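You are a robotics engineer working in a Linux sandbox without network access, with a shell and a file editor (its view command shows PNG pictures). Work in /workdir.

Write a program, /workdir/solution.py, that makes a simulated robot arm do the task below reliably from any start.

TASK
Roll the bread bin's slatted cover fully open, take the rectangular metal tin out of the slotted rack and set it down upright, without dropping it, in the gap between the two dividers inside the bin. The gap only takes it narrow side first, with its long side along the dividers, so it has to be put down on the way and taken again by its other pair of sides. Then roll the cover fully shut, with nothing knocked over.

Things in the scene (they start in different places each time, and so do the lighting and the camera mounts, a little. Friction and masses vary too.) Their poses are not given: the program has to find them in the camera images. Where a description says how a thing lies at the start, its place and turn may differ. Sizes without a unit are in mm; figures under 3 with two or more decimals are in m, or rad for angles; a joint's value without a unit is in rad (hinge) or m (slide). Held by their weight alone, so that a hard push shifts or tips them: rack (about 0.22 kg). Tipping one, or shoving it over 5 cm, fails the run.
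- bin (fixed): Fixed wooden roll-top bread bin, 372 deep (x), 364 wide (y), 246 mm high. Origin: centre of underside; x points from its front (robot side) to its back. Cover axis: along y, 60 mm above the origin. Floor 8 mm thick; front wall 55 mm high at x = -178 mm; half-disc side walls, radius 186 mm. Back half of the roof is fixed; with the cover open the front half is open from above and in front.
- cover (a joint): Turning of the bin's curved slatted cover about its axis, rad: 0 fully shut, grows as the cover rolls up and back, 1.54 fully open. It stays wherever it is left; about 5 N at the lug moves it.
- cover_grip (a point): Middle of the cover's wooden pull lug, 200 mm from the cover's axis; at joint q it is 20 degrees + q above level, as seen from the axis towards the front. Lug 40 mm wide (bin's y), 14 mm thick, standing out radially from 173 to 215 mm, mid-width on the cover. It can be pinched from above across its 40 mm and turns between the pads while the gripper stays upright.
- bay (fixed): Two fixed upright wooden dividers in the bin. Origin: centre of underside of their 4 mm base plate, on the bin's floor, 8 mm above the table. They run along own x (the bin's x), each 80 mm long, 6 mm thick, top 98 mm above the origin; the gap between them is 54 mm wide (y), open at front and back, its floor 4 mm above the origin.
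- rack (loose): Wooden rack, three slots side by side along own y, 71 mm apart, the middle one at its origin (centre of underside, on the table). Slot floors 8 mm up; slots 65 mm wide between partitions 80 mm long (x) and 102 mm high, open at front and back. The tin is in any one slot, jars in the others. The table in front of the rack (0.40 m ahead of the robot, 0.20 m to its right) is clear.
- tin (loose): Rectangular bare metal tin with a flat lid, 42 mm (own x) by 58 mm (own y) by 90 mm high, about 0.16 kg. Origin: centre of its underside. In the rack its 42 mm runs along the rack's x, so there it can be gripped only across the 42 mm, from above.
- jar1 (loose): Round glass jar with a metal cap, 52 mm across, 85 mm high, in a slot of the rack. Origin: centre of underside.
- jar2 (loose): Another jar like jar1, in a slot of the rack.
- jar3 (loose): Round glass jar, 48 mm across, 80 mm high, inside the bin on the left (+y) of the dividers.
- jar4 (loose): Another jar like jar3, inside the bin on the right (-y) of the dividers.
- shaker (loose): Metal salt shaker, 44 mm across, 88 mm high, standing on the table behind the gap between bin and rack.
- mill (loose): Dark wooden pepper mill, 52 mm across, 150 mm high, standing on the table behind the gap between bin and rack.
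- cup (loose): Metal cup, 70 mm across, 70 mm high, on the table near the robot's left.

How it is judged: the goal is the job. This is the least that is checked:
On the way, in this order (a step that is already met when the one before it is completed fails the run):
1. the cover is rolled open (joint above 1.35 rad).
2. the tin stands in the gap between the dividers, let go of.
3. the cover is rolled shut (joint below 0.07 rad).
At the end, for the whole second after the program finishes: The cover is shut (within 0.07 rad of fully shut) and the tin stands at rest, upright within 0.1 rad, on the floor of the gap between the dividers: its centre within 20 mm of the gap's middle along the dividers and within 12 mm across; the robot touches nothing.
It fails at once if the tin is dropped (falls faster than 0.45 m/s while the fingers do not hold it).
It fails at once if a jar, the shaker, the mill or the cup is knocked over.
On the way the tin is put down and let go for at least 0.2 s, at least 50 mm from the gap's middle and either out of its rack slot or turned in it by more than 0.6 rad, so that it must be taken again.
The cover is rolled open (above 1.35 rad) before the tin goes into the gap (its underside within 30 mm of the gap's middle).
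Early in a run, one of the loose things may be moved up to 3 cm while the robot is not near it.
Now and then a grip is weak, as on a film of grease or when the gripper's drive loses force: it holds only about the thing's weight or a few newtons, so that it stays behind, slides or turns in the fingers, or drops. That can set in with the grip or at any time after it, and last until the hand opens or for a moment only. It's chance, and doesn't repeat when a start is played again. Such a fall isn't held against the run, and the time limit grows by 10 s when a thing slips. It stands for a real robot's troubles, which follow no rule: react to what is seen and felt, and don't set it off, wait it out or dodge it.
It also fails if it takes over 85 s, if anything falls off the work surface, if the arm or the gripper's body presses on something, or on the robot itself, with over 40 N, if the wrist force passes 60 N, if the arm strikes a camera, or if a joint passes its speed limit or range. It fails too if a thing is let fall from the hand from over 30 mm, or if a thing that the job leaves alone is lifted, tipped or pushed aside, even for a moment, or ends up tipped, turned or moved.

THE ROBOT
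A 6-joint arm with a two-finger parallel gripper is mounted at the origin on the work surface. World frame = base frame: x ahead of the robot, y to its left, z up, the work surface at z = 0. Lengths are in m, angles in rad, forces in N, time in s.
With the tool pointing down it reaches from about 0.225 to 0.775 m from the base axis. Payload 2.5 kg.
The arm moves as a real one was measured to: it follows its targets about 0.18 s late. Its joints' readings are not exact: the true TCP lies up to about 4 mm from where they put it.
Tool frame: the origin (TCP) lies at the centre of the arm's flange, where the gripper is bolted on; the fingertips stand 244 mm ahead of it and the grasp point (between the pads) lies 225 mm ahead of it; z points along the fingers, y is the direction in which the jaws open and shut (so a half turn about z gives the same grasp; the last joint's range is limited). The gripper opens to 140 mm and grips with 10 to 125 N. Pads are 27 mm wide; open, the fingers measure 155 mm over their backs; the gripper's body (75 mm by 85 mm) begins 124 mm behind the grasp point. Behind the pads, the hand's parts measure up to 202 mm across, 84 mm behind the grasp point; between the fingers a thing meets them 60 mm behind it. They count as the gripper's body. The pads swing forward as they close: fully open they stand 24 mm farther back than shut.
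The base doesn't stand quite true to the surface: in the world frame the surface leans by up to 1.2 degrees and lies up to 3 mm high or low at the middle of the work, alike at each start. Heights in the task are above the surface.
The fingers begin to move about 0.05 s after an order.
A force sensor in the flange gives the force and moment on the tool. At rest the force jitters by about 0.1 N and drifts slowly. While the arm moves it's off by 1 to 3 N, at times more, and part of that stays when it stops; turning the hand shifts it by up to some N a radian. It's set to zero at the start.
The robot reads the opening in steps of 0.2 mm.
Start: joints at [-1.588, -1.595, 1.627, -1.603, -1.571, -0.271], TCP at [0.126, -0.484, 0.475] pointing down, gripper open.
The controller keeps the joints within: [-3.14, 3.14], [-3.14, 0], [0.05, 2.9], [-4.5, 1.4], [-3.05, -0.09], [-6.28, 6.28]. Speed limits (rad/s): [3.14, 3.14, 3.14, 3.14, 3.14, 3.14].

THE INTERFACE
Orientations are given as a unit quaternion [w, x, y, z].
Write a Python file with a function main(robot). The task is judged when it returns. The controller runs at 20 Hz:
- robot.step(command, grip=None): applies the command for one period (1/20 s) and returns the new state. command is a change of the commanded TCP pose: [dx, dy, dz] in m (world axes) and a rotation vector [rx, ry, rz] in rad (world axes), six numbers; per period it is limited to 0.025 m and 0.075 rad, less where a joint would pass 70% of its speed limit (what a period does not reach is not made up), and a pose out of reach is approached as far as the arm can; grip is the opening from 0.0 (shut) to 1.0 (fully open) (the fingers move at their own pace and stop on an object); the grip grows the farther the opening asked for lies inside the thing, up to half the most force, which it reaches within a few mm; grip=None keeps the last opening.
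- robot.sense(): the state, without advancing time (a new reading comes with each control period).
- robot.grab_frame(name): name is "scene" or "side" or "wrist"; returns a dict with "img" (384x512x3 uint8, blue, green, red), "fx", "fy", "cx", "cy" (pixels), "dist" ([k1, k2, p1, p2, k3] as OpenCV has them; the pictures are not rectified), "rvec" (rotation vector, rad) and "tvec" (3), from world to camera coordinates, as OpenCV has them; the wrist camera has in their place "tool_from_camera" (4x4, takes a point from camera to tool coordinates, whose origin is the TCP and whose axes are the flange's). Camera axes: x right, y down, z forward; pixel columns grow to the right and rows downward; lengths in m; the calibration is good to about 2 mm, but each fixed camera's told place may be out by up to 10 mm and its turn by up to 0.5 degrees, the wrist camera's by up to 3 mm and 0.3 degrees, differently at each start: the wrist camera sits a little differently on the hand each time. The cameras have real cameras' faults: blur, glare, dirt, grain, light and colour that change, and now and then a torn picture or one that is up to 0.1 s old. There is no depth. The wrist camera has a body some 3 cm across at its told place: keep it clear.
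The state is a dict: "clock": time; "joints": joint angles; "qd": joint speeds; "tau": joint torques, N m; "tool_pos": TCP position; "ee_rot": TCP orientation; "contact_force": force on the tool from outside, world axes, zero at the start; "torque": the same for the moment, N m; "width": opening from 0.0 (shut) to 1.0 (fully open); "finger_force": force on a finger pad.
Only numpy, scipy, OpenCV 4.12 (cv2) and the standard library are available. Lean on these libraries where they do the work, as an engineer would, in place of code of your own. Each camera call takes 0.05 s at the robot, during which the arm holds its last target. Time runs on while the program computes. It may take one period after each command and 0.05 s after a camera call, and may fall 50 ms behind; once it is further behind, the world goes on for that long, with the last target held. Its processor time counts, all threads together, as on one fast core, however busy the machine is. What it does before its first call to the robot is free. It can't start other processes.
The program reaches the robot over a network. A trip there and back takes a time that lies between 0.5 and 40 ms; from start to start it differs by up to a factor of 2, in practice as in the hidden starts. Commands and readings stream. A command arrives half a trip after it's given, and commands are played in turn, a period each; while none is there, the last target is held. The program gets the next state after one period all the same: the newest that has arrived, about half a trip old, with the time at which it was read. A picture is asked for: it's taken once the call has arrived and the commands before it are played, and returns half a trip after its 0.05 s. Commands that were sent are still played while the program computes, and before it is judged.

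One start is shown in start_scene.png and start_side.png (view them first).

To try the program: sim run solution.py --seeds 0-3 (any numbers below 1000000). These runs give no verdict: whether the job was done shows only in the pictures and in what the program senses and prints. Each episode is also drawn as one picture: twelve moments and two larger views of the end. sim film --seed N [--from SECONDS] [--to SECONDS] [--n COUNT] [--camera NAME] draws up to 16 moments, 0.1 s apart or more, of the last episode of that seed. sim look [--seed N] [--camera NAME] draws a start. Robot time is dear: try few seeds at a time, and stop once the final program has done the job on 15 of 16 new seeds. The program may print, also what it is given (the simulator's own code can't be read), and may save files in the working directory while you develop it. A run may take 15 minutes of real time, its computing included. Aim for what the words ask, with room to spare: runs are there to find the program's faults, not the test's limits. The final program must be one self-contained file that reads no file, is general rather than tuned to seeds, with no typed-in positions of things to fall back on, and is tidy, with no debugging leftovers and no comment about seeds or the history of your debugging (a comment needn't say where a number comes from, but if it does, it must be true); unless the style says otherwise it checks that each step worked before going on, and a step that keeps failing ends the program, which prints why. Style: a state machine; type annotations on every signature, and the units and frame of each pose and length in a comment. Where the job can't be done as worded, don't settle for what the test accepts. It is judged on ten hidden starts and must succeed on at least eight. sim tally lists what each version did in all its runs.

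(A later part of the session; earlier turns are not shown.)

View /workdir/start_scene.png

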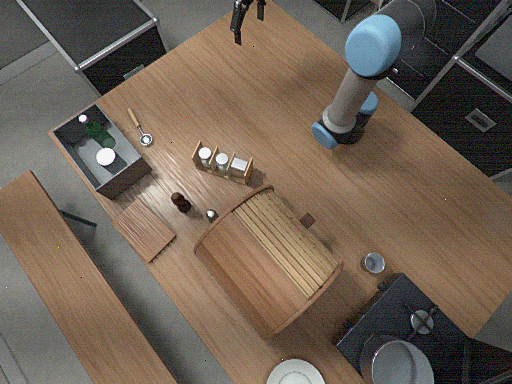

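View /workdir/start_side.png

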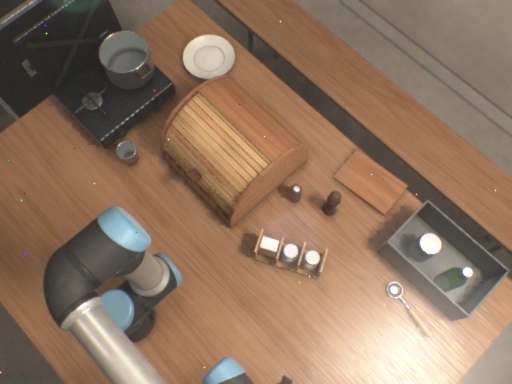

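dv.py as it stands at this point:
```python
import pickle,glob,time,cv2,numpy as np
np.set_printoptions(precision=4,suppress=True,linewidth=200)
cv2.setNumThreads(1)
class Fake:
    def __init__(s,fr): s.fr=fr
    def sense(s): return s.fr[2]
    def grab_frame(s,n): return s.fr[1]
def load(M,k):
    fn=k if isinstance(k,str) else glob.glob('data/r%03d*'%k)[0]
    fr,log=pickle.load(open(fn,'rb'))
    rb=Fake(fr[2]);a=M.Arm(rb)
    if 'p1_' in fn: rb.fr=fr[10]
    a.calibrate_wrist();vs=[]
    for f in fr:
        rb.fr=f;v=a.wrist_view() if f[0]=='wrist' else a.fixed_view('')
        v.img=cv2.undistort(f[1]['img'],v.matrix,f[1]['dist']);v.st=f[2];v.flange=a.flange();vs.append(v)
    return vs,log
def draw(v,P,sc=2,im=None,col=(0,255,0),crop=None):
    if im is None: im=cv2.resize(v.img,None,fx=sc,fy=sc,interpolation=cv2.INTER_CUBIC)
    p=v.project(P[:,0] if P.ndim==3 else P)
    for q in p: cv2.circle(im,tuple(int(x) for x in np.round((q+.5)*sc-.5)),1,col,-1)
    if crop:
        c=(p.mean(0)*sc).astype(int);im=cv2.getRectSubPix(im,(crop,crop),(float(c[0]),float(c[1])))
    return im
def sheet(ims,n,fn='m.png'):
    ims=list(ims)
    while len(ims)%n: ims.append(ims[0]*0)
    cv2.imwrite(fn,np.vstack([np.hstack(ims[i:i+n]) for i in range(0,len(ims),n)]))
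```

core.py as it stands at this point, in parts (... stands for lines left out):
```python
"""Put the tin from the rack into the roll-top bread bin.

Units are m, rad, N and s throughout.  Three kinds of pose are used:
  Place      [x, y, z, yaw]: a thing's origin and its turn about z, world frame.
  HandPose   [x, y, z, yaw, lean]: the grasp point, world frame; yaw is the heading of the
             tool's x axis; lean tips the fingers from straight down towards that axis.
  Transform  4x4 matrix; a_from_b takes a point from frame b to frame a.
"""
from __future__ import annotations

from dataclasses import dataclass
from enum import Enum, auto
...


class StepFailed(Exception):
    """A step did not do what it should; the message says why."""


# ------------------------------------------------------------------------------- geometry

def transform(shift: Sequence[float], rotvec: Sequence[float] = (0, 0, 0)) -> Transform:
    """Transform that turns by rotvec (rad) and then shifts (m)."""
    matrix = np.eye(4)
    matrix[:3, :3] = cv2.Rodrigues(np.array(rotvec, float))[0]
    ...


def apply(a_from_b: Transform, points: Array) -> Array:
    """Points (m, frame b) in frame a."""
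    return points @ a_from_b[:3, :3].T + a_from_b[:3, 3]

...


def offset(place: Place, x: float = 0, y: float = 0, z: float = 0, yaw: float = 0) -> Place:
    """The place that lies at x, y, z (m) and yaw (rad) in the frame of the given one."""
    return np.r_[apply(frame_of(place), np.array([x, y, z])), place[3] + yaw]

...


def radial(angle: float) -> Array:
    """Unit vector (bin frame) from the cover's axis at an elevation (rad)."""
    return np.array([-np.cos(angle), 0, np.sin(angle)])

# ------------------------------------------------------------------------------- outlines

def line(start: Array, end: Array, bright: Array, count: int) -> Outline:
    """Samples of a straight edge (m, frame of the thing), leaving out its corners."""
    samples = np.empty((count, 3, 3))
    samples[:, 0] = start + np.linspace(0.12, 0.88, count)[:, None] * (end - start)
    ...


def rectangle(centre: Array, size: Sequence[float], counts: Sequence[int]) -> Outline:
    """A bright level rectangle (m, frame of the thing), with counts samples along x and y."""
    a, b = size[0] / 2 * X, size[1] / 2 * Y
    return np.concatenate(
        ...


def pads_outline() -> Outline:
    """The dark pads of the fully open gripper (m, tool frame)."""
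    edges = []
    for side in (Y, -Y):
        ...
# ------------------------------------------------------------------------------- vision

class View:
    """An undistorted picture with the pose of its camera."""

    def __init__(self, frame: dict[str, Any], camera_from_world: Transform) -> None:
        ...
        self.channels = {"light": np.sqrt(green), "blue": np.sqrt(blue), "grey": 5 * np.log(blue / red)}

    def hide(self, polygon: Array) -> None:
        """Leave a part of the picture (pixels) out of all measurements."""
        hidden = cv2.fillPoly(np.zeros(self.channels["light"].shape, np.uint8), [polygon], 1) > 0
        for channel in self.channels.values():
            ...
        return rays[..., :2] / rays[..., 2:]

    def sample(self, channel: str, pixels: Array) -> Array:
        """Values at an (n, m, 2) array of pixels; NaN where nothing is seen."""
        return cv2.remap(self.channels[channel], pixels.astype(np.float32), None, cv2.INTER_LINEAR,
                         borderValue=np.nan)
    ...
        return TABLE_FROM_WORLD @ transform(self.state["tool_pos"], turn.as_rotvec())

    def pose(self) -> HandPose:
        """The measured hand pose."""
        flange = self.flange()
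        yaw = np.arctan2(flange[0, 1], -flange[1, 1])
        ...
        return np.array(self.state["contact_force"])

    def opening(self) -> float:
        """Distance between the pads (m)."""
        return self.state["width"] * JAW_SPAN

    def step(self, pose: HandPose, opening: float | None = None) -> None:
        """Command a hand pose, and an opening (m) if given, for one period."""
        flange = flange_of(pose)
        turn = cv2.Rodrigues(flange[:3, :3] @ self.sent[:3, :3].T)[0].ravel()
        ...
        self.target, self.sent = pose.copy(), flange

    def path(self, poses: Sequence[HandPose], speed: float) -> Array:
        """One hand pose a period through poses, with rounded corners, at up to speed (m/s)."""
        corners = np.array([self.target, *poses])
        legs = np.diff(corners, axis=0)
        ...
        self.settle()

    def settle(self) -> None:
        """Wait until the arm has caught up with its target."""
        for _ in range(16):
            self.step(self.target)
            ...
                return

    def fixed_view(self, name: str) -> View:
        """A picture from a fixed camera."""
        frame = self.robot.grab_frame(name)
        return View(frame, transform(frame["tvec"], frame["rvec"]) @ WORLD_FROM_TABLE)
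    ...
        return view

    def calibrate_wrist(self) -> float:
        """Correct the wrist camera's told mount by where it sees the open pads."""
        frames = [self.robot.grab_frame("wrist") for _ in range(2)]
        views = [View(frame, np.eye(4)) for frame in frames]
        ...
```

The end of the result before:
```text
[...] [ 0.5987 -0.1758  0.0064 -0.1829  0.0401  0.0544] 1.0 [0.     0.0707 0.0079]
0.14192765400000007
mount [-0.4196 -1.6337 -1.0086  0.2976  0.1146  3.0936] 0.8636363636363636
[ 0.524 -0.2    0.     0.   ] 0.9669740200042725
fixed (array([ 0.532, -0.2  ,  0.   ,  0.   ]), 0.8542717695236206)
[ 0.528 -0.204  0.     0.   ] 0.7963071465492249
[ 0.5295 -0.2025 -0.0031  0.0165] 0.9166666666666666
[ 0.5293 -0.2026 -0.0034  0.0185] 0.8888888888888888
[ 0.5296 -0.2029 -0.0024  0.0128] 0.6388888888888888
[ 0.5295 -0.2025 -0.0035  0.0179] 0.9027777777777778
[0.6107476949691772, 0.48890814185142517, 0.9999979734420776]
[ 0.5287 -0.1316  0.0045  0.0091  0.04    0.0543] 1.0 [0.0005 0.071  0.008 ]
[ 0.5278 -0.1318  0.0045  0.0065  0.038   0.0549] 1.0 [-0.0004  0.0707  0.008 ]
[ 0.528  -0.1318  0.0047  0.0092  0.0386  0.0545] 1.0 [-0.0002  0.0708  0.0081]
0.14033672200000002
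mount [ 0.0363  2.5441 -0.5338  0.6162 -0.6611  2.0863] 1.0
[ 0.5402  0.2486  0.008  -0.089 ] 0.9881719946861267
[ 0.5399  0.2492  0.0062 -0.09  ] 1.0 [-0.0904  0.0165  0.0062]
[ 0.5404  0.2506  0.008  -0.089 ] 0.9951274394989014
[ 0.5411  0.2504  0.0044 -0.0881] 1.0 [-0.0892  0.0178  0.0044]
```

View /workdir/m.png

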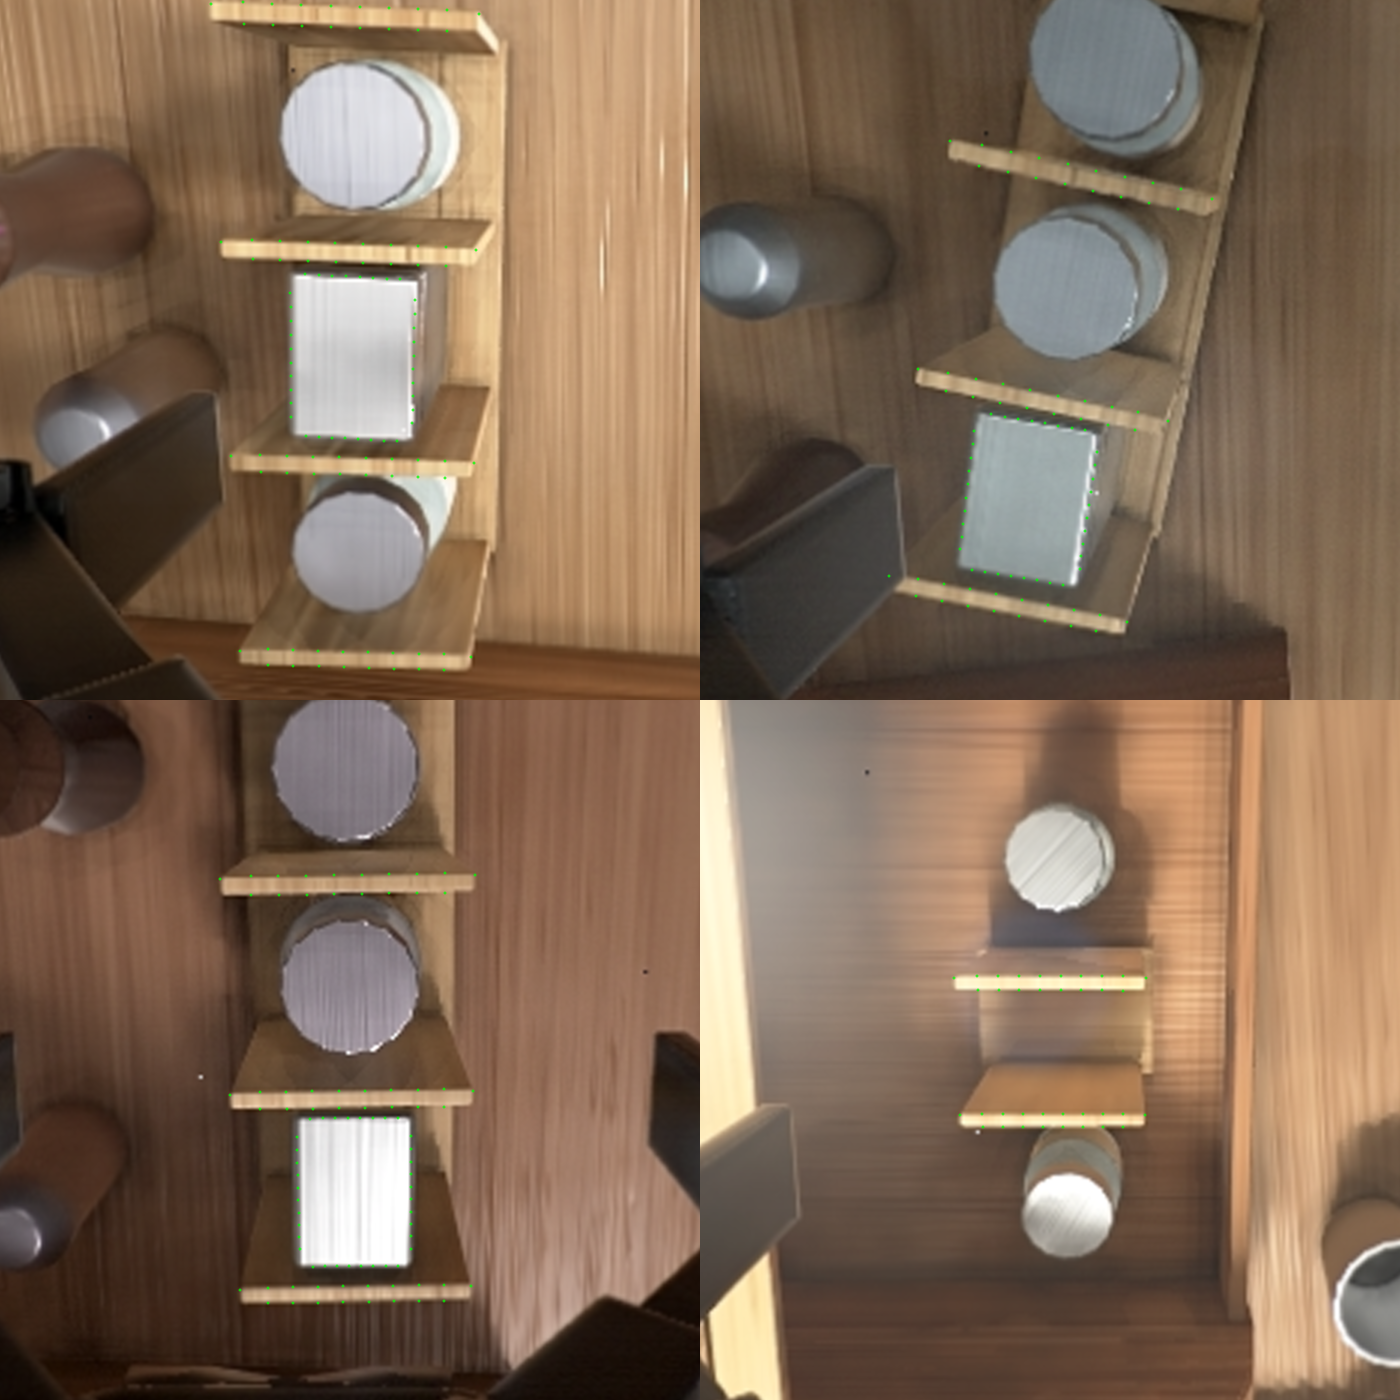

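```bash
cd /workdir; cat > solution.py <<'E'
"""Put the tin from the rack into the roll-top bread bin.

Units are m, rad, N and s throughout.  The table frame is the robot's world frame, turned and
shifted slightly so that the table's surface is at z = 0.  Three kinds of pose are used:
  Place      [x, y, z, yaw]: a thing's origin and its turn about z, table frame.
  HandPose   [x, y, z, yaw, lean]: the grasp point, table frame; yaw is the heading of the
             tool's x axis; lean tips the fingers from straight down towards that axis.
  Transform  4x4 matrix; a_from_b takes a point from frame b to frame a.
Things are found by laying their known outlines on the edges in the pictures.
"""
from collections import Counter
from enum import Enum, auto
from typing import Any, Callable, NamedTuple, Sequence

import cv2
import numpy as np
from scipy.ndimage import uniform_filter1d
from scipy.optimize import least_squares
from scipy.spatial.transform import Rotation

Array = np.ndarray
Place = np.ndarray
HandPose = np.ndarray
Transform = np.ndarray
# (n, 3, 3): for each sample of an outline its point (m), the outline's direction there,
# and the direction towards the brighter side.
Outline = np.ndarray

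X, Y, Z = np.eye(3)
QUARTER = np.pi / 2

# Robot (m, tool frame).
PERIOD = 0.05  # s
GRASP_REACH = 0.225  # flange to grasp point
JAW_SPAN = 0.140  # full opening
HAND_HALF_SPAN = 0.065  # of the finger linkage along y, when the tin is held
JAW_PLAY = 0.022  # how much wider than a thing the jaws open to pass over it
SQUEEZE = 0.0018  # how far inside a thing the jaws are sent: firm, but slips before it jams
BUMP = 20.0  # N: more than this on a free move is a collision
# What the open gripper hides in the wrist picture (pixels).
GRIPPER_SHADOW = np.array([
    (0, 248), (30, 228), (75, 225), (120, 203), (146, 203), (146, 260), (110, 295), (160, 313),
    (335, 313), (375, 295), (338, 260), (338, 203), (365, 203), (415, 240), (480, 248),
    (512, 290), (512, 384), (0, 384)])

# Calibration of the installation, from touching the table with the fingertips (world frame).
TABLE_HEIGHT = -0.0039  # m, under the base
TABLE_LEAN = (-0.0160, -0.0076, 0.0)  # rotation vector, rad
# The part of the table that is searched: its middle (Place) and half its size (m, m).
WORK_MIDDLE = np.array([0.58, 0.0, 0.0, 0.0])
WORK_SPAN = (0.22, 0.40)
CLEAR_SPOT = np.array([0.40, -0.20, 0.0])  # m, table frame: where the task leaves room
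LOOK_HEIGHT = 0.26  # m, table frame: with the grasp point here the open hand clears the bin

# Bin (m and rad, bin frame; angles are elevations seen from the cover's axis towards the front).
BIN_RADIUS = 0.186
BIN_HALF_WIDTH = 0.182
BIN_FLOOR = 0.008
AXIS = 0.060 * Z
ROOF_RADIUS = 0.183
ROOF_EDGE = 1.611
COVER_RADIUS = 0.173
COVER_HALF_WIDTH = 0.167
COVER_EDGE = 0.012  # its front edge, when shut
SLAT = 0.123
COVER_OPEN = 1.54
LUG_ANGLE = np.radians(20)
LUG_WIDTH = 0.040
LUG_THICKNESS = 0.014
LUG_TIP = 0.215
PINCH_RADIUS = 0.205
PINCH_AHEAD = 0.009  # m, tool z: the lug is held this far past the grasp point, to clear the roof
PINCH_LEAN = 0.2  # rad: brings the open lug well within reach

# Bay, rack and tin (m, each in its own frame).
BOARD = (0.080, 0.006)  # top of a divider or partition
GAP_FLOOR = 0.004
DIVIDER_TOP = 0.098
DIVIDERS = (-0.030, 0.030)
SLOT_FLOOR = 0.008
PARTITION_TOP = 0.102
SLOTS = 0.071 * np.array([-1, 0, 1])
PARTITIONS = 0.071 * np.array([-1.5, -0.5, 0.5, 1.5])
TIN_NARROW, TIN_WIDE, TIN_HEIGHT = 0.042, 0.058, 0.090
LID = (0.0398, 0.0546)  # the flat of the lid, inside its rounded rim


class Grip(NamedTuple):
    """A way to hold the tin (m and rad, tin frame)."""
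    width: float  # between the pads
    height: float  # of the grasp point
    yaw: float  # of the tool's x axis


NARROW_GRIP = Grip(TIN_NARROW, 0.076, -QUARTER)
WIDE_GRIP = Grip(TIN_WIDE, 0.066, 0.0)


class StepFailed(Exception):
    """A step did not do what it should; the message says why."""


def require(condition: bool, complaint: str) -> None:
    """Fail the current step unless the condition holds."""
    if not condition:
        raise StepFailed(complaint)


# ------------------------------------------------------------------------------- geometry

def transform(shift: Sequence[float], rotvec: Sequence[float] = (0, 0, 0)) -> Transform:
    """Transform that turns by rotvec (rad) and then shifts (m)."""
    matrix = np.eye(4)
    matrix[:3, :3] = cv2.Rodrigues(np.array(rotvec, float))[0]
    matrix[:3, 3] = shift
    return matrix


WORLD_FROM_TABLE = transform(TABLE_HEIGHT * Z, TABLE_LEAN)
TABLE_FROM_WORLD = np.linalg.inv(WORLD_FROM_TABLE)


def apply(a_from_b: Transform, points: Array) -> Array:
    """Points (m, frame b) in frame a."""
    return points @ a_from_b[:3, :3].T + a_from_b[:3, 3]


def frame_of(place: Place) -> Transform:
    """table_from_thing for a thing that stands at place."""
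    return transform(place[:3], place[3] * Z)


def local(place: Place, point: Array) -> Array:
    """A point (m, table frame) in the frame of a thing that stands at place."""
    return apply(np.linalg.inv(frame_of(place)), point[:3])


def offset(place: Place, x: float = 0, y: float = 0, z: float = 0, yaw: float = 0) -> Place:
    """The place that lies at x, y, z (m) and yaw (rad) in the frame of the given one."""
    return np.r_[apply(frame_of(place), np.array([x, y, z])), place[3] + yaw]


def at_height(pose: Array, z: float) -> Array:
    """A place or hand pose, moved to the height z (m, table frame)."""
    return np.r_[pose[:2], z, pose[3:]]


def raised(pose: Array, z: float) -> Array:
    """A place or hand pose, moved up by z (m, table frame)."""
    return at_height(pose, pose[2] + z)


def hand_at(place: Place) -> HandPose:
    """Upright hand pose with the grasp point at place and the tool's x along the place's x."""
    return np.r_[place[:4], 0]


def flange_of(pose: HandPose) -> Transform:
    """table_from_tool for a hand pose."""
    turn = Rotation.from_euler("ZXY", [pose[3], np.pi, pose[4]])
    return transform(pose[:3], turn.as_rotvec()) @ transform(-GRASP_REACH * Z)


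def radial(angle: float) -> Array:
    """Unit vector (bin frame) from the cover's axis at an elevation (rad)."""
    return np.array([-np.cos(angle), 0, np.sin(angle)])


# ------------------------------------------------------------------------------- outlines

def moved(a_from_b: Transform, outline: Outline) -> Outline:
    """An outline (m, frame b) in frame a."""
    result = outline @ a_from_b[:3, :3].T
    result[:, 0] += a_from_b[:3, 3]
    return result


def line(start: Array, end: Array, bright: Array, count: int) -> Outline:
    """Samples of a straight edge (m, frame of the thing), leaving out its corners."""
    samples = np.empty((count, 3, 3))
    samples[:, 0] = start + (0.08 + 0.84 * (np.arange(count)[:, None] + 0.5) / count) * (end - start)
    samples[:, 1] = (end - start) / np.linalg.norm(end - start)
    samples[:, 2] = bright
    return samples


def rectangle(centre: Array, size: Sequence[float], counts: Sequence[int]) -> Outline:
    """A bright level rectangle (m, frame of the thing), with counts samples along x and y."""
    a, b = size[0] / 2 * X, size[1] / 2 * Y
    return np.concatenate(
        [line(centre + s * b - a, centre + s * b + a, -s * Y, counts[0]) for s in (1, -1)]
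        + [line(centre + s * a - b, centre + s * a + b, -s * X, counts[1]) for s in (1, -1)])


def boards_outline(positions: Sequence[float], top: float) -> Outline:
    """The pale tops, at height top, of boards that stand at positions along y (m, own frame)."""
    return np.concatenate([rectangle(y * Y + top * Z, BOARD, (8, 2)) for y in positions])


def lids_outline() -> Outline:
    """Rings round the three metal lids in the rack (m, rack frame)."""
    outward = [np.array([np.cos(angle), np.sin(angle), 0]) for angle in np.arange(8) * np.pi / 4]
    return np.array([[y * Y + 0.095 * Z + 0.025 * out, np.cross(Z, out), -out]
                     for y in SLOTS for out in outward])


def pads_outline() -> Outline:
    """The dark pads of the fully open gripper (m, tool frame)."""
    edges = []
    for side in (Y, -Y):
        tip = 0.220 * Z + JAW_SPAN / 2 * side
        near, far, back = tip + 0.0131 * X, tip - 0.0126 * X, 0.0062 * side
        edges += [line(near, far, Z, 10), line(far, far - 0.03 * Z, -X, 10),
                  line(near, near + back, Z, 3), line(near + back, near + back - 0.04 * Z, X, 10)]
    return np.concatenate(edges)


def cross_line(radius: float, angle: float, bright_above: int, count: int) -> Outline:
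    """An edge across the cover at a radius (m) and elevation (rad), bin frame."""
    middle, half = AXIS + radius * radial(angle), COVER_HALF_WIDTH * Y
    return line(middle - half, middle + half, bright_above * radial(angle + QUARTER), count)


def lug_outline(joint: float, eye: Array) -> Outline:
    """Silhouette of the dark lug with the cover at joint (rad), seen from eye (m, bin frame)."""
    angle = LUG_ANGLE + joint
    root = ROOF_RADIUS if angle > ROOF_EDGE else COVER_RADIUS
    corners = np.array([AXIS + radius * radial(angle) + side * LUG_THICKNESS / 2 * radial(angle + QUARTER)
                        for radius in (root, LUG_TIP - 0.001) for side in (1, -1)])
    bearing = np.arctan2(corners[:, 0] - eye[0], eye[2] - corners[:, 2])
    front, back, half = corners[bearing.argmin()], corners[bearing.argmax()], LUG_WIDTH / 2 * Y
    return np.concatenate([line(front + half, back + half, Y, 6), line(front - half, back - half, -Y, 6),
                           line(front - half, front + half, -X, 8), line(back - half, back + half, X, 8)])


def cover_outline(joint: float, eye: Array) -> Outline:
    """The pale cover, nearly shut at joint (rad), and its lug, seen from eye (m, bin frame)."""
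    sides = [[AXIS + COVER_RADIUS * radial(angle) + s * COVER_HALF_WIDTH * Y, radial(angle + QUARTER), -s * Y]
             for s in (1, -1) for angle in np.linspace(0.55, 1.5, 12)]
    return np.concatenate([sides, lug_outline(joint, eye)])


def slats_outline(joint: float) -> Outline:
    """Both sides of the dark joints between the upper slats, at joint (rad); m, bin frame."""
    return np.concatenate([cross_line(COVER_RADIUS, joint + COVER_EDGE + k * SLAT + side * 0.006, side, 5)
                           for k in range(7, 12) for side in (1, -1)])


BAY_OUTLINE = boards_outline(DIVIDERS, DIVIDER_TOP)
RACK_OUTLINE = boards_outline(PARTITIONS, PARTITION_TOP)
TIN_OUTLINE = rectangle(TIN_HEIGHT * Z, LID, (7, 9))


# ------------------------------------------------------------------------------- vision

class View:
    """An undistorted picture with the pose of its camera."""

    def __init__(self, frame: dict[str, Any], camera_from_table: Transform) -> None:
        self.matrix = np.array([[frame["fx"], 0, frame["cx"]], [0, frame["fy"], frame["cy"]], [0, 0, 1]])
        self.camera_from_table = camera_from_table
        self.eye = np.linalg.inv(camera_from_table)[:3, 3]  # m, table frame
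        image = cv2.undistort(frame["img"], self.matrix, frame["dist"]).astype(np.float32)
        blue, green, red = cv2.split(cv2.GaussianBlur(image, (0, 0), 0.7) + 8)
        # Scaled so that a step of 1 is a clear edge.  Bare metal stands out from wood in blue.
        self.channels = {"light": np.sqrt(green), "blue": np.sqrt(blue), "grey": 5 * np.log(blue / red)}

    def hide(self, polygon: Array) -> None:
        """Leave a part of the picture (pixels) out of all measurements."""
        hidden = cv2.fillPoly(np.zeros(self.channels["light"].shape, np.uint8), [polygon], 1) > 0
        for channel in self.channels.values():
            channel[hidden] = np.nan

    def project(self, points: Array) -> Array:
        """Pixels of points (m, table frame)."""
        rays = apply(self.camera_from_table, points) @ self.matrix.T
        return rays[..., :2] / rays[..., 2:]

    def sample(self, channel: str, pixels: Array) -> Array:
        """Values at an (n, m, 2) array of pixels; NaN where nothing is seen."""
        return cv2.remap(self.channels[channel], pixels.astype(np.float32), None, cv2.INTER_LINEAR,
                         borderValue=np.nan)

    def contrast(self, channel: str, outline: Outline, spread: float, shifts: Array) -> Array:
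        """How well (-1 to 1) an outline shows after each of the shifts (m, table frame).

        The picture is compared spread (m) to either side of the outline.
        """
        ray_shifts = (self.matrix @ self.camera_from_table[:3, :3] @ shifts.T).astype(np.float32)
        sides = []
        for sign in (1, -1):
            points = apply(self.camera_from_table, outline[:, 0] + sign * spread * outline[:, 2])
            u, v, depth = map(np.add.outer, ray_shifts, (self.matrix @ points.T).astype(np.float32))
            sides.append(self.sample(channel, cv2.merge([u / depth, v / depth])))
        return cv2.patchNaNs(np.tanh(sides[0] - sides[1]), 0).mean(axis=1)

    def match(self, channel: str, outline: Outline, reach: float) -> tuple[Array, Array, Array]:
        """The strongest edge within reach (pixels) across each sample of an outline (table frame).

        Returns its pixel, its normal, and whether there was one.
        """
        pixels = self.project(outline[:, 0])
        along, bright = (self.project(outline[:, 0] + 1e-3 * outline[:, k]) - pixels for k in (1, 2))
        along /= np.linalg.norm(along, axis=1, keepdims=True)
        normal = along[:, ::-1] * (1, -1)
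        normal *= np.sign(np.sum(normal * bright, axis=1, keepdims=True))
        steps = np.arange(-reach - 1, reach + 1.1, 0.25)
        across = pixels[:, None] + steps[:, None] * normal[:, None]
        profile = np.mean([self.sample(channel, across + k * along[:, None]) for k in (-1, 0, 1)], axis=0)
        rise = np.nan_to_num(profile[:, 8:] - profile[:, :-8])
        best = rise.argmax(axis=1)
        found = (rise.max(axis=1) > 0.4) & (best > 0) & (best < rise.shape[1] - 1)
        return pixels + steps[4:-4][best, None] * normal, normal, found & np.isfinite(profile).all(axis=1)


def search(views: Sequence[View], channel: str, outline: Outline, centre: Place,
           span: Sequence[float], step: float, yaw_step: float = 0.02) -> tuple[Place, float]:
    """The place at which an outline (m, own frame) shows best, and its contrast there.

    The grid reaches span (m, m, rad; along the centre's own x, y and yaw) to either side
    of centre, in steps of step (m) and yaw_step (rad).
    """
    xs, ys, yaws = (size * np.arange(-round(half / size), round(half / size) + 1)
                    for half, size in zip(span, (step, step, yaw_step)))
    shifts = np.stack(np.meshgrid(xs, ys, [0]), axis=-1).reshape(-1, 3) @ frame_of(centre)[:3, :3].T
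    scores = np.array([
        np.mean([view.contrast(channel, moved(frame_of(offset(centre, yaw=yaw)), outline), step, shifts)
                 for view in views], axis=0) for yaw in yaws])
    turn, shift = np.unravel_index(scores.argmax(), scores.shape)
    return centre + np.r_[shifts[shift], yaws[turn]], float(scores.max())


def fit(views: Sequence[View], channel: str, model: Callable[[Array, View], Outline], guess: Array,
        doubt: Sequence[float], reaches: Sequence[float] = (3, 2, 1.5)) -> tuple[Array, float]:
    """Parameters that lay model's outline (m, table frame) on the edges in the views.

    doubt is the standard deviation of each parameter about guess.  Also returns the share
    of the outline that lies within a pixel of an edge, in the view that shows it best.
    """
    change = np.zeros(len(guess))  # in units of doubt
    for reach in reaches:
        matches = [view.match(channel, model(guess + change * doubt, view), reach) for view in views]

        def misses(trial: Array) -> list[Array]:
            return [np.sum((view.project(model(guess + trial * doubt, view)[:, 0]) - pixels) * normal, axis=1)[found]
                    for view, (pixels, normal, found) in zip(views, matches)]

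        change = least_squares(lambda trial: np.concatenate([*misses(trial), trial / 2]), change,
                               loss="soft_l1", f_scale=0.5, max_nfev=5).x
    share = max(np.sum(np.abs(miss) < 1) for miss in misses(change)) / len(matches[0][0])
    return guess + change * doubt, float(share)


def fit_place(views: Sequence[View], channel: str, outline: Outline, guess: Place) -> tuple[Place, float]:
    """Refine the place of a thing whose height is known, and tell what share of it was seen.

    Its apparent height is left free, which takes up the error in the camera's scale.
    """
    place, share = fit(views, channel, lambda p, _: moved(frame_of(p), outline), guess,
                       (0.004, 0.004, 0.003, 0.05))
    print('   fit', place, place[2] - guess[2], share) #DBG
    return at_height(place, guess[2]), share


# ------------------------------------------------------------------------------- robot

class Arm:
    """Moves the hand along smooth, force-guarded paths and takes the pictures."""

    def __init__(self, robot: Any) -> None:
        self.robot = robot
        self.state = robot.sense()
        self.target = np.array([0, 0, 0, -QUARTER, 0])  # the commanded HandPose
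        self.target = self.pose()
        self.sent = WORLD_FROM_TABLE @ self.flange()  # the commanded world_from_tool
        self.mount_error = np.eye(4)  # told wrist camera frame from the true one
        self.held: float | None = None  # width (m) of what is between the pads

    def flange(self) -> Transform:
        """The measured table_from_tool."""
        turn = Rotation.from_quat(self.state["ee_rot"], scalar_first=True)
        return TABLE_FROM_WORLD @ transform(self.state["tool_pos"], turn.as_rotvec())

    def pose(self) -> HandPose:
        """The measured hand pose."""
        flange = self.flange()
        yaw = np.arctan2(flange[0, 1], -flange[1, 1])
        yaw += 2 * np.pi * np.round((self.target[3] - yaw) / (2 * np.pi))
        return np.r_[apply(flange, GRASP_REACH * Z), yaw, np.arcsin(flange[2, 0])]

    def force(self) -> Array:
        """Force on the tool (N, table frame)."""
        return TABLE_FROM_WORLD[:3, :3] @ self.state["contact_force"]

    def opening(self) -> float:
        """Distance between the pads (m)."""
        return self.state["width"] * JAW_SPAN

    def step(self, pose: HandPose, opening: float | None = None) -> None:
        """Command a hand pose, and an opening (m) if given, for one period."""
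        flange = WORLD_FROM_TABLE @ flange_of(pose)
        turn = cv2.Rodrigues(flange[:3, :3] @ self.sent[:3, :3].T)[0].ravel()
        grip = None if opening is None else opening / JAW_SPAN
        self.state = self.robot.step(np.r_[flange[:3, 3] - self.sent[:3, 3], turn], grip)
        self.target, self.sent = pose.copy(), flange

    def path(self, poses: Sequence[HandPose], speed: float) -> Array:
        """One hand pose a period through poses, with rounded corners, at up to speed (m/s)."""
        corners = np.array([self.target, *poses])
        legs = np.diff(corners, axis=0)
        travel = np.linalg.norm(legs[:, :3], axis=1) + GRASP_REACH * np.abs(legs[:, 4])
        turn = np.linalg.norm(legs[:, 3:], axis=1)
        times = np.r_[0, np.cumsum(np.maximum(travel / speed, turn / 1.3) + 1e-6)]
        window = 5 if speed > 0.1 else 1
        ticks = PERIOD * np.arange(1 - window // 2, np.ceil(times[-1] / PERIOD) + window // 2 + 1)
        straight = np.stack([np.interp(ticks, times, column) for column in corners.T], axis=1)
        straight[0] = straight[0] if window == 1 else self.target
        return uniform_filter1d(straight, window, axis=0, mode="nearest")

    def follow(self, path: Sequence[HandPose], limit: float = BUMP, opening: float | None = None) -> None:
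        """Command one pose a period; stop and fail at a push over limit (N) or if the grip goes."""
        rest = self.force()
        for pose in path:
            self.step(pose, opening)
            push = self.force() - rest
            if np.linalg.norm(push) > limit:
                self.halt(0.002 * push / np.linalg.norm(push))
                raise StepFailed(f"the hand met a force of {np.linalg.norm(push):.0f} N")
            if self.held is not None and not self.grips(self.held):
                raise StepFailed("the grip was lost")

    def move(self, *poses: HandPose, speed: float = 0.38, limit: float = BUMP,
             opening: float | None = None, wait: bool = True) -> None:
        """Go through poses at up to speed (m/s), with the jaws going to opening (m) meanwhile."""
        self.follow(self.path(poses, speed), limit, opening)
        if wait:
            self.settle()

    def settle(self) -> None:
        """Wait until the arm has caught up with its target."""
        for _ in range(16):
            if np.all(np.abs(self.pose() - self.target) < (3e-4, 3e-4, 3e-4, 2e-3, 2e-3)):
                return
            self.step(self.target)

    def halt(self, back: Array) -> None:
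        """Take the target back to where the hand is, shifted by back (m, table frame)."""
        for pose in self.path([self.pose() + np.r_[back, 0, 0]], 0.1 if False else 0.38)[-1:]:
            self.step(pose)

    def feel(self, path: Sequence[HandPose], against: Array, limit: float) -> bool:
        """Follow a slow path until a force of limit (N) along against (table frame) stops it."""
        rest = self.force()
        for pose in path:
            self.follow([pose])
            if (self.force() - rest) @ against > limit:
                self.halt(0.0002 * against)
                return True
        return False

    def set_jaws(self, opening: float) -> None:
        """Send the fingers to an opening (m), and wait until they stop."""
        self.held = None
        for count in range(25):
            before = self.opening()
            self.step(self.target, opening)
            if abs(self.opening() - opening) < 0.0004 or (count >= 3 and abs(self.opening() - before) < 0.0003):
                return

    def grips(self, width: float) -> bool:
        """Whether the pads press on something of this width (m)."""
        return self.state["finger_force"] > 5 and abs(self.opening() - width) < 0.004

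    def grasp(self, width: float) -> None:
        """Close the fingers on something of this width (m)."""
        self.set_jaws(width - SQUEEZE)
        self.step(self.target)
        print('   grasp', self.opening(), self.state['finger_force'], self.force()) #DBG
        require(self.grips(width), "the fingers closed without a firm grip")
        self.held = width

    def fixed_view(self, name: str) -> View:
        """A picture from a fixed camera."""
        frame = self.robot.grab_frame(name)
        return View(frame, transform(frame["tvec"], frame["rvec"]) @ WORLD_FROM_TABLE)

    def wrist_view(self) -> View:
        """A picture from the wrist camera."""
        frame = self.robot.grab_frame("wrist")
        self.state = self.robot.sense()
        view = View(frame, np.linalg.inv(self.flange() @ frame["tool_from_camera"] @ self.mount_error))
        if self.opening() > 0.95 * JAW_SPAN:
            view.hide(GRIPPER_SHADOW)
        return view

    def look(self) -> list[View]:
        """Two wrist pictures of the arm at rest, since either may be torn or stale."""
        return [self.wrist_view(), self.wrist_view()]

    def calibrate_wrist(self) -> None:
        """Correct the wrist camera's told mount by where it sees the open pads."""
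        frames = [self.robot.grab_frame("wrist") for _ in range(2)]
        views = [View(frame, np.eye(4)) for frame in frames]
        pads = moved(np.linalg.inv(frames[0]["tool_from_camera"]), pads_outline())  # told camera frame
        start, _ = search(views, "light", pads, np.zeros(4), (0.006, 0.006, 0), 0.001)
        error, share = fit(views, "light", lambda p, _: moved(transform(p[:3], p[3:]), pads),
                           np.r_[start[:3], 0, 0, 0], [0.002] * 6)
        print('   mount', error * 1000, share) #DBG
        require(share > 0.5, "the wrist camera does not see the pads")
        self.mount_error = np.linalg.inv(transform(error[:3], error[3:]))


# ------------------------------------------------------------------------------- task

class State(Enum):
    SURVEY = auto()
    FIND_BIN = auto()
    OPEN_COVER = auto()
    FIND_GAP = auto()
    FIND_RACK = auto()
    TAKE_FROM_RACK = auto()
    FIND_TIN = auto()
    PUT_IN_GAP = auto()
    SHUT_COVER = auto()
    DONE = auto()


class Job:
    """The state machine: each state is a method that checks its work and returns the next state."""

    def __init__(self, robot: Any) -> None:
        self.arm = Arm(robot)
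        self.bin: Place
        self.bay: Place
        self.rack: Place
        self.tin: Place  # where it was last seen or felt
        self.joint = 0.0  # rad: the cover, as last seen

    def run(self) -> None:
        """Work through the states; a state that keeps failing ends the program."""
        state, failures = State.SURVEY, Counter()
        while state is not State.DONE:
            print(f"{self.arm.state['clock']:5.1f} s  {state.name}")
            try:
                state = getattr(self, state.name.lower())()
            except StepFailed as reason:
                failures[state] += 1
                print(f"{self.arm.state['clock']:5.1f} s  {state.name} failed: {reason}")
                for _ in range(10): self.arm.step(self.arm.target); self.arm.wrist_view() #DBG
                return
        print(f"{self.arm.state['clock']:5.1f} s  done: the tin stands in the gap and the cover is shut")

    # --- finding the bin

    def survey(self) -> State:
        """Find the bin and the rack roughly, with the fixed cameras."""
        views = [self.arm.fixed_view(name) for name in ("scene", "side")]
        self.arm.calibrate_wrist()
        outline = np.concatenate([cover_outline(0.06, Z), cross_line(ROOF_RADIUS, ROOF_EDGE, -1, 12)])
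        self.bin, bin_score = search(views, "light", outline, WORK_MIDDLE, (*WORK_SPAN, 0.4), 0.008, 0.05)
        self.rack, rack_score = search(views, "grey", lids_outline(), WORK_MIDDLE, (*WORK_SPAN, 0.7), 0.008, 0.1)
        print('   ', self.bin, bin_score, self.rack, rack_score) #DBG
        require(bin_score > 0.5, "the bin is not in sight")
        require(rack_score > 0.45, "the rack is not in sight")
        return State.FIND_BIN

    def find_bin(self) -> State:
        """Measure the bin and its cover with the wrist camera, from above and from over the lug."""
        arm = self.arm
        above = hand_at(offset(self.bin, -0.11, 0, 0.37))
        arm.move(at_height(arm.target, 0.33), above)
        views = [arm.wrist_view()]
        guess, score, joint = self.bin, -1.0, 0.0
        for trial in np.arange(0, 0.25, 0.03):
            outline = np.concatenate([cover_outline(trial, local(self.bin, views[0].eye)),
                                      cross_line(ROOF_RADIUS, ROOF_EDGE, -1, 12)])
            place, contrast = search(views, "light", outline, self.bin, (0.024, 0.024, 0.06), 0.003)
            place, _ = search(views, "light", outline, place, (0.003, 0.003, 0.01), 0.0015, 0.01)
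            _, fine = search(views, "light", np.concatenate([outline, slats_outline(trial)]), place,
                             (0.003, 0.002, 0.01), 0.001, 0.01)
            if contrast + fine > score:
                guess, score, joint = _, contrast + fine, trial
        print('   ', guess, score, joint) #DBG

        def model(p: Array, view: View) -> Outline:
            return moved(frame_of(p), np.concatenate([cover_outline(p[4], local(p, view.eye)), slats_outline(p[4])]))

        doubt = (0.005, 0.005, 0.002, 0.03, 0.03)
        found, share = fit(views, "light", model, np.r_[guess, joint], doubt)
        print('   ', found, share) #DBG
        require(share > 0.5, "the cover is not where the fixed cameras saw it")
        self.bin, self.joint = at_height(found[:4], 0), found[4]
        hover = self.over_lug(self.joint)
        arm.move(at_height(hover, 0.31), hover)
        found, share = fit(views + arm.look(), "light", model, found, doubt, (2.5, 1.5))
        print('   ', found, share) #DBG
        require(share > 0.5, "the two views of the cover disagree")
        self.bin, self.joint = at_height(found[:4], 0), found[4]
        return State.OPEN_COVER

    # --- the cover

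    def at_lug(self, joint: float) -> HandPose:
        """The hand pose that pinches the lug with the cover at joint (rad)."""
        fingers = np.array([np.sin(PINCH_LEAN), 0, -np.cos(PINCH_LEAN)])  # bin frame
        point = AXIS + PINCH_RADIUS * radial(LUG_ANGLE + joint) - PINCH_AHEAD * fingers  # bin frame
        return np.r_[offset(self.bin, *point), PINCH_LEAN]

    def over_lug(self, joint: float) -> HandPose:
        """The hand pose from which the lug is looked at and approached, cover at joint (rad)."""
        return raised(self.at_lug(joint), 0.05)

    def see_joint(self) -> float:
        """The cover's joint (rad), from where the wrist camera sees the lug."""
        views = self.arm.look()

        def model(p: Array, view: View) -> Outline:
            return moved(frame_of(self.bin), lug_outline(p[0], local(self.bin, view.eye)))

        trials = np.arange(-0.06, COVER_OPEN + 0.06, 0.01)
        scores = [views[-1].contrast("light", model([q], views[-1]), 0.003, np.zeros((1, 3)))[0] for q in trials]
        joint, share = fit(views, "light", model, trials[[np.argmax(scores)]], [0.02], (4, 3))
        print('   joint', joint, max(scores), share) #DBG
        require(max(scores) > 0.4, "the lug is not in sight")
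        return float(joint[0])

    def roll_cover(self, goal: float) -> None:
        """From over the lug, roll the cover to its end stop at goal (rad) and see where it stays."""
        arm = self.arm
        way = np.sign(goal - self.joint)
        arm.move(self.over_lug(self.joint), opening=LUG_WIDTH + JAW_PLAY, wait=False)
        arm.move(self.at_lug(self.joint), speed=0.12, opening=LUG_WIDTH + JAW_PLAY)
        arm.grasp(LUG_WIDTH)
        near = goal - 0.035 * way
        arm.move(*map(self.at_lug, np.linspace(self.joint, near, 30)), speed=0.14, limit=30, wait=False)
        arm.follow([arm.target] * 3)
        back = -way * frame_of(self.bin)[:3, :3] @ radial(LUG_ANGLE + goal + QUARTER)
        hit = arm.feel([self.at_lug(q) for q in np.arange(near, goal + 0.06 * way, 0.0025 * way)], back, 6)
        p = local(self.bin, arm.target) + PINCH_AHEAD * np.array([np.sin(PINCH_LEAN), 0, -np.cos(PINCH_LEAN)]) - AXIS; print('   stop', hit, np.arctan2(p[2], -p[0]) - LUG_ANGLE) #DBG
        arm.set_jaws(LUG_WIDTH + JAW_PLAY)
        arm.move(self.over_lug(goal), speed=0.2, opening=JAW_SPAN)
        self.joint = self.see_joint()
        require(abs(self.joint - goal) < 0.045, f"the cover stayed at {self.joint:.2f} rad")

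    def open_cover(self) -> State:
        self.roll_cover(COVER_OPEN)
        return State.FIND_GAP

    def shut_cover(self) -> State:
        hover = self.over_lug(self.joint)
        self.arm.move(at_height(self.arm.target, hover[2]), hover, wait=False)
        self.roll_cover(0.0)
        return State.DONE

    # --- finding the gap, the rack and the tin

    def find_gap(self) -> State:
        """Measure the dividers, with the hand turned as it will be when it brings the tin."""
        self.arm.move(hand_at(offset(self.bin, -0.11, 0, 0.29, -QUARTER)))
        views = self.arm.look()
        bay, score = search(views, "light", BAY_OUTLINE, offset(self.bin, -0.09, 0, BIN_FLOOR), (0.06, 0.12, 0), 0.002)
        self.bay, share = fit_place(views, "light", BAY_OUTLINE, bay)
        self.bay[3] = self.bin[3]
        print('   bay', score, local(self.bin, self.bay)) #DBG
        require(score > 0.5 and share > 0.5, "the dividers are not in sight")
        return State.FIND_RACK

    def find_rack(self) -> State:
        """Measure the rack, and find the slot that holds the tin."""
        self.arm.move(hand_at(offset(self.rack, z=0.29, yaw=-QUARTER)))
        views = self.arm.look()
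        rack, _ = search(views[1:], "grey", lids_outline(), self.rack, (0.06, 0.06, 0.4), 0.006, 0.1)
        rack, score = search(views[1:], "light", RACK_OUTLINE, rack, (0.024, 0.016, 0.2), 0.002)
        self.rack, share = fit_place(views, "light", RACK_OUTLINE, rack)
        require(score > 0.5 and share > 0.5, "the rack's partitions are not in sight")
        slots = [search(views, "blue", TIN_OUTLINE, offset(self.rack, 0, y, SLOT_FLOOR), (0.036, 0.004, 0.15), 0.002, 0.05)
                 for y in SLOTS]
        tin, contrast = max(slots, key=lambda slot: slot[1])
        self.tin, share = fit_place(views, "blue", TIN_OUTLINE, tin)
        print('   rack', score, [s[1] for s in slots], local(self.rack, self.tin)) #DBG
        require(contrast > 0.7 and share > 0.6, "the tin is in none of the slots")
        return State.TAKE_FROM_RACK

    def find_tin(self) -> State:
        """Find the tin on the table."""
        self.arm.move(raised(self.arm.target, 0.05), hand_at(at_height(self.tin, 0.17)), opening=JAW_SPAN)
        views = self.arm.look()
        tin, score = search(views[1:], "blue", TIN_OUTLINE, self.tin, (0.03, 0.03, 0.3), 0.002, 0.05)
        print('   tin', score, self.tin) #DBG
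        self.tin, share = fit_place(views, "blue", TIN_OUTLINE, tin)
        require(score > 0.7 and share > 0.6, "the tin is not in sight")
        return State.PUT_IN_GAP

    # --- handling the tin

    def see_held(self, grip: Grip) -> Array:
        """How the tin has moved in the fingers: along tool x and z (m), and about tool y (rad)."""
        views = [self.arm.wrist_view()]
        tool = self.arm.flange() @ transform(GRASP_REACH * Z)
        tin = moved(transform((0, 0, 0), np.pi * X) @ transform(-grip.height * Z, -grip.yaw * Z), TIN_OUTLINE)
        slip, share = fit(views, "blue", lambda p, _: moved(tool @ transform(p[:3], p[3] * Y), tin), np.zeros(4),
                          (0.004, 0.001, 0.006, 0.03), (6, 3, 1.5))
        print('   held', slip, share) #DBG
        return slip

    def pick(self, tin: Place, grip: Grip) -> None:
        """Come down on the tin at its place and grasp it."""
        hand = hand_at(offset(tin, z=grip.height, yaw=grip.yaw))
        self.arm.move(raised(hand, 0.09), raised(hand, 0.055), opening=grip.width + JAW_PLAY, wait=False)
        self.arm.move(hand, speed=0.15, limit=12)
        self.arm.grasp(grip.width)

    def set_down(self, hand: HandPose, grip: Grip) -> None:
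        """Lower the tin until it stands, which should be at this hand pose, and let go."""
        self.arm.move(raised(hand, 0.003), speed=0.12, limit=10)
        landed = self.arm.feel(self.arm.path([raised(hand, -0.006)], 0.006), Z, 3.5)
        print('   landed', landed, self.arm.target[2] - hand[2]) #DBG
        require(landed, "the tin did not meet the surface")
        self.arm.set_jaws(grip.width + JAW_PLAY)

    def take_from_rack(self) -> State:
        """Take the tin out of its slot and stand it on the clear table in front of the rack."""
        arm, grip = self.arm, NARROW_GRIP
        start = local(self.rack, self.tin)
        slot = SLOTS[np.abs(SLOTS - start[1]).argmin()]
        self.pick(np.r_[self.tin[:3], self.rack[3]], grip)
        self.see_held(grip)

        def holding(x: float, y: float, z: float) -> HandPose:
            """The hand pose that has the tin's underside at x, y, z (m, rack frame)."""
            return hand_at(offset(self.rack, x, y + slot - start[1] if False else y, z + grip.height, grip.yaw))

        spot = local(self.rack, CLEAR_SPOT)
        spot[0] = min(spot[0], -0.14)
        out = -0.075
        room = -local(self.bin, offset(self.rack, out - HAND_HALF_SPAN, slot))[1] - BIN_HALF_WIDTH
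        print('   room', room) #DBG
        if room > 0.035:
            arm.move(holding(start[0], slot, 0.014), speed=0.06, limit=10)
            self.see_held(grip)
            arm.move(holding(out, slot, 0.014), speed=0.12, limit=10, wait=False)
        else:
            arm.move(holding(start[0], slot, PARTITION_TOP + 0.02), speed=0.15, limit=10, wait=False)
            arm.move(holding(*spot[:2], PARTITION_TOP + 0.02), speed=0.25, wait=False)
        arm.move(holding(*spot[:2], 0.014), speed=0.2)
        self.see_held(grip)
        self.set_down(holding(*spot[:2], 0), grip)
        self.tin = offset(self.rack, *spot[:2])
        return State.FIND_TIN

    def put_in_gap(self) -> State:
        """Take the tin by its other pair of sides and stand it between the dividers."""
        arm, grip = self.arm, WIDE_GRIP
        self.pick(self.tin, grip)
        self.see_held(grip)
        arm.move(raised(arm.target, 0.012), speed=0.06, limit=10)
        self.see_held(grip)
        goal = hand_at(offset(self.bay, z=GAP_FLOOR + grip.height, yaw=-QUARTER))
        above = raised(goal, DIVIDER_TOP - GAP_FLOOR + 0.02)
        corner = hand_at(offset(self.bin, -BIN_RADIUS - 0.07, -BIN_HALF_WIDTH + 0.03, above[2], -1.0))
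        front = hand_at(offset(self.bin, -BIN_RADIUS - 0.04, local(self.bin, goal)[1] - 0.04, above[2], -QUARTER))
        arm.move(at_height(arm.target, above[2]), corner, front, above, speed=0.3)
        self.see_held(grip)
        self.set_down(goal, grip)
        arm.move(raised(goal, 0.06), speed=0.2, wait=False)
        arm.move(at_height(goal, 0.2), at_height(goal, LOOK_HEIGHT + 0.02) , wait=False)
        arm.move(arm.target, opening=JAW_SPAN)
        views = arm.look()
        expected = offset(self.bay, z=GAP_FLOOR, yaw=-QUARTER)
        tin, score = search(views[1:], "blue", TIN_OUTLINE, expected, (0.008, 0.03, 0.15), 0.002, 0.05)
        self.tin, share = fit_place(views, "blue", TIN_OUTLINE, tin)
        print('   placed', score, local(self.bay, self.tin), self.tin[3] - expected[3]) #DBG
        require(score > 0.7 and share > 0.6, "the tin is not in the gap")
        return State.SHUT_COVER


def main(robot: Any) -> None:
    """Do the job with this robot."""
    cv2.setNumThreads(1)
    Job(robot).run()
E
python3 - <<'E'
s=open('/workdir/solution.py').read()
s=s.replace('''            _, fine = search(views, "light", np.concatenate([outline, slats_outline(trial)]), place,''','''            place, fine = search(views, "light", np.concatenate([outline, slats_outline(trial)]), place,''').replace("guess, score, joint = _, contrast","guess, score, joint = place, contrast")
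open('/workdir/solution.py','w').write(s)
E
cat > t12.py <<'E'
import solution as M
from solution import *
from dv import *
f=sorted(glob.glob('data/p1_*'))
for k,i,j in((4,[4],[5,5]),(f[0],[14],[12,13]),(f[1],[14],[12,13]),(f[2],[14],[12,13])):
    vs=load(M,k)[0]
    class A:
        target=np.zeros(5)
        def fixed_view(s,n): return vs[n=='side']
        def calibrate_wrist(s):pass
        def move(s,*a,**k):pass
        def wrist_view(s): return vs[i[0]]
        def look(s): return [vs[x] for x in j]
    J=Job.__new__(Job);J.arm=A();t=time.process_time()
    J.survey();print(time.process_time()-t);J.find_bin();print(time.process_time()-t);J.see_joint();print(time.process_time()-t)
    if k==4:
        for j in([8,8],[9,9]): J.see_joint()
E
OPENBLAS_NUM_THREADS=1 python3 t12.py
```

```text
   mount [ 0.0495  2.5165 -0.5639  0.413  -0.6526  2.3672] 1.0
    [ 0.628  0.224  0.    -0.15 ] 0.7574896812438965 [ 0.572 -0.184  0.     0.2  ] 0.7959747910499573
0.48045360599999987
    [ 0.6261  0.2249  0.     -0.09  ] 1.5443971157073975 0.21
    [ 0.6255  0.2255 -0.0019 -0.0863  0.2161] 0.7941176470588235
    [ 0.6268  0.226  -0.0003 -0.0878  0.2087] 0.7647058823529411
0.7438635690000001
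   joint [0.0967] 0.9262077 0.6785714285714286
0.7853146169999999
   joint [1.4751] 0.7355359 0.5
   joint [1.4683] 0.8987822 0.7857142857142857
   mount [-1.1036 -0.132   0.7682 -0.6995  0.1635 -0.2786] 0.9393939393939394
    [ 0.628  0.136  0.    -0.1  ] 0.9046072959899902 [ 0.58 -0.2   0.   -0.1 ] 0.8976051807403564
0.3201896100000001
    [ 0.6391  0.1364  0.     -0.09  ] 1.5458714365959167 0.18
    [ 0.6375  0.1367 -0.0028 -0.0889  0.1862] 0.7352941176470589
    [ 0.6379  0.137  -0.0017 -0.0886  0.1875] 0.7450980392156863
0.5649875220000002
   joint [0.1266] 0.955206 0.5357142857142857
0.6073914709999999
   mount [-3.024   2.4072 -1.1861  0.6909 -1.0877 -3.7456] 0.9848484848484849
    [0.676 0.12  0.    0.1  ] 0.8894761800765991 [ 0.588 -0.248  0.    -0.2  ] 0.7686729431152344
0.2873057120000002
    [0.6742 0.1228 0.     0.12  ] 1.717924416065216 0.15
    [ 0.6766  0.123  -0.0003  0.1165  0.1335] 0.9117647058823529
    [0.6792 0.1239 0.0023 0.1152 0.1183] 0.7549019607843137
0.49748807400000006
   joint [0.1367] 0.96200705 0.75
0.5410208349999999
   mount [-0.3627 -1.6452 -1.0209  0.1331 -0.1225  3.2643] 0.8484848484848485
    [0.652 0.184 0.    0.   ] 0.8166435956954956 [ 0.532 -0.2    0.     0.   ] 0.8732126951217651
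0.3170011170000002
    [ 0.648   0.1815  0.     -0.04  ] 1.6920400857925415 0.15
    [ 0.6514  0.1819 -0.0006 -0.0407  0.1259] 0.9313725490196079
    [ 0.6536  0.1828  0.0018 -0.0402  0.1135] 0.7647058823529411
0.5355906290000001
   joint [0.1274] 0.98624384 0.7857142857142857
0.577121677
```

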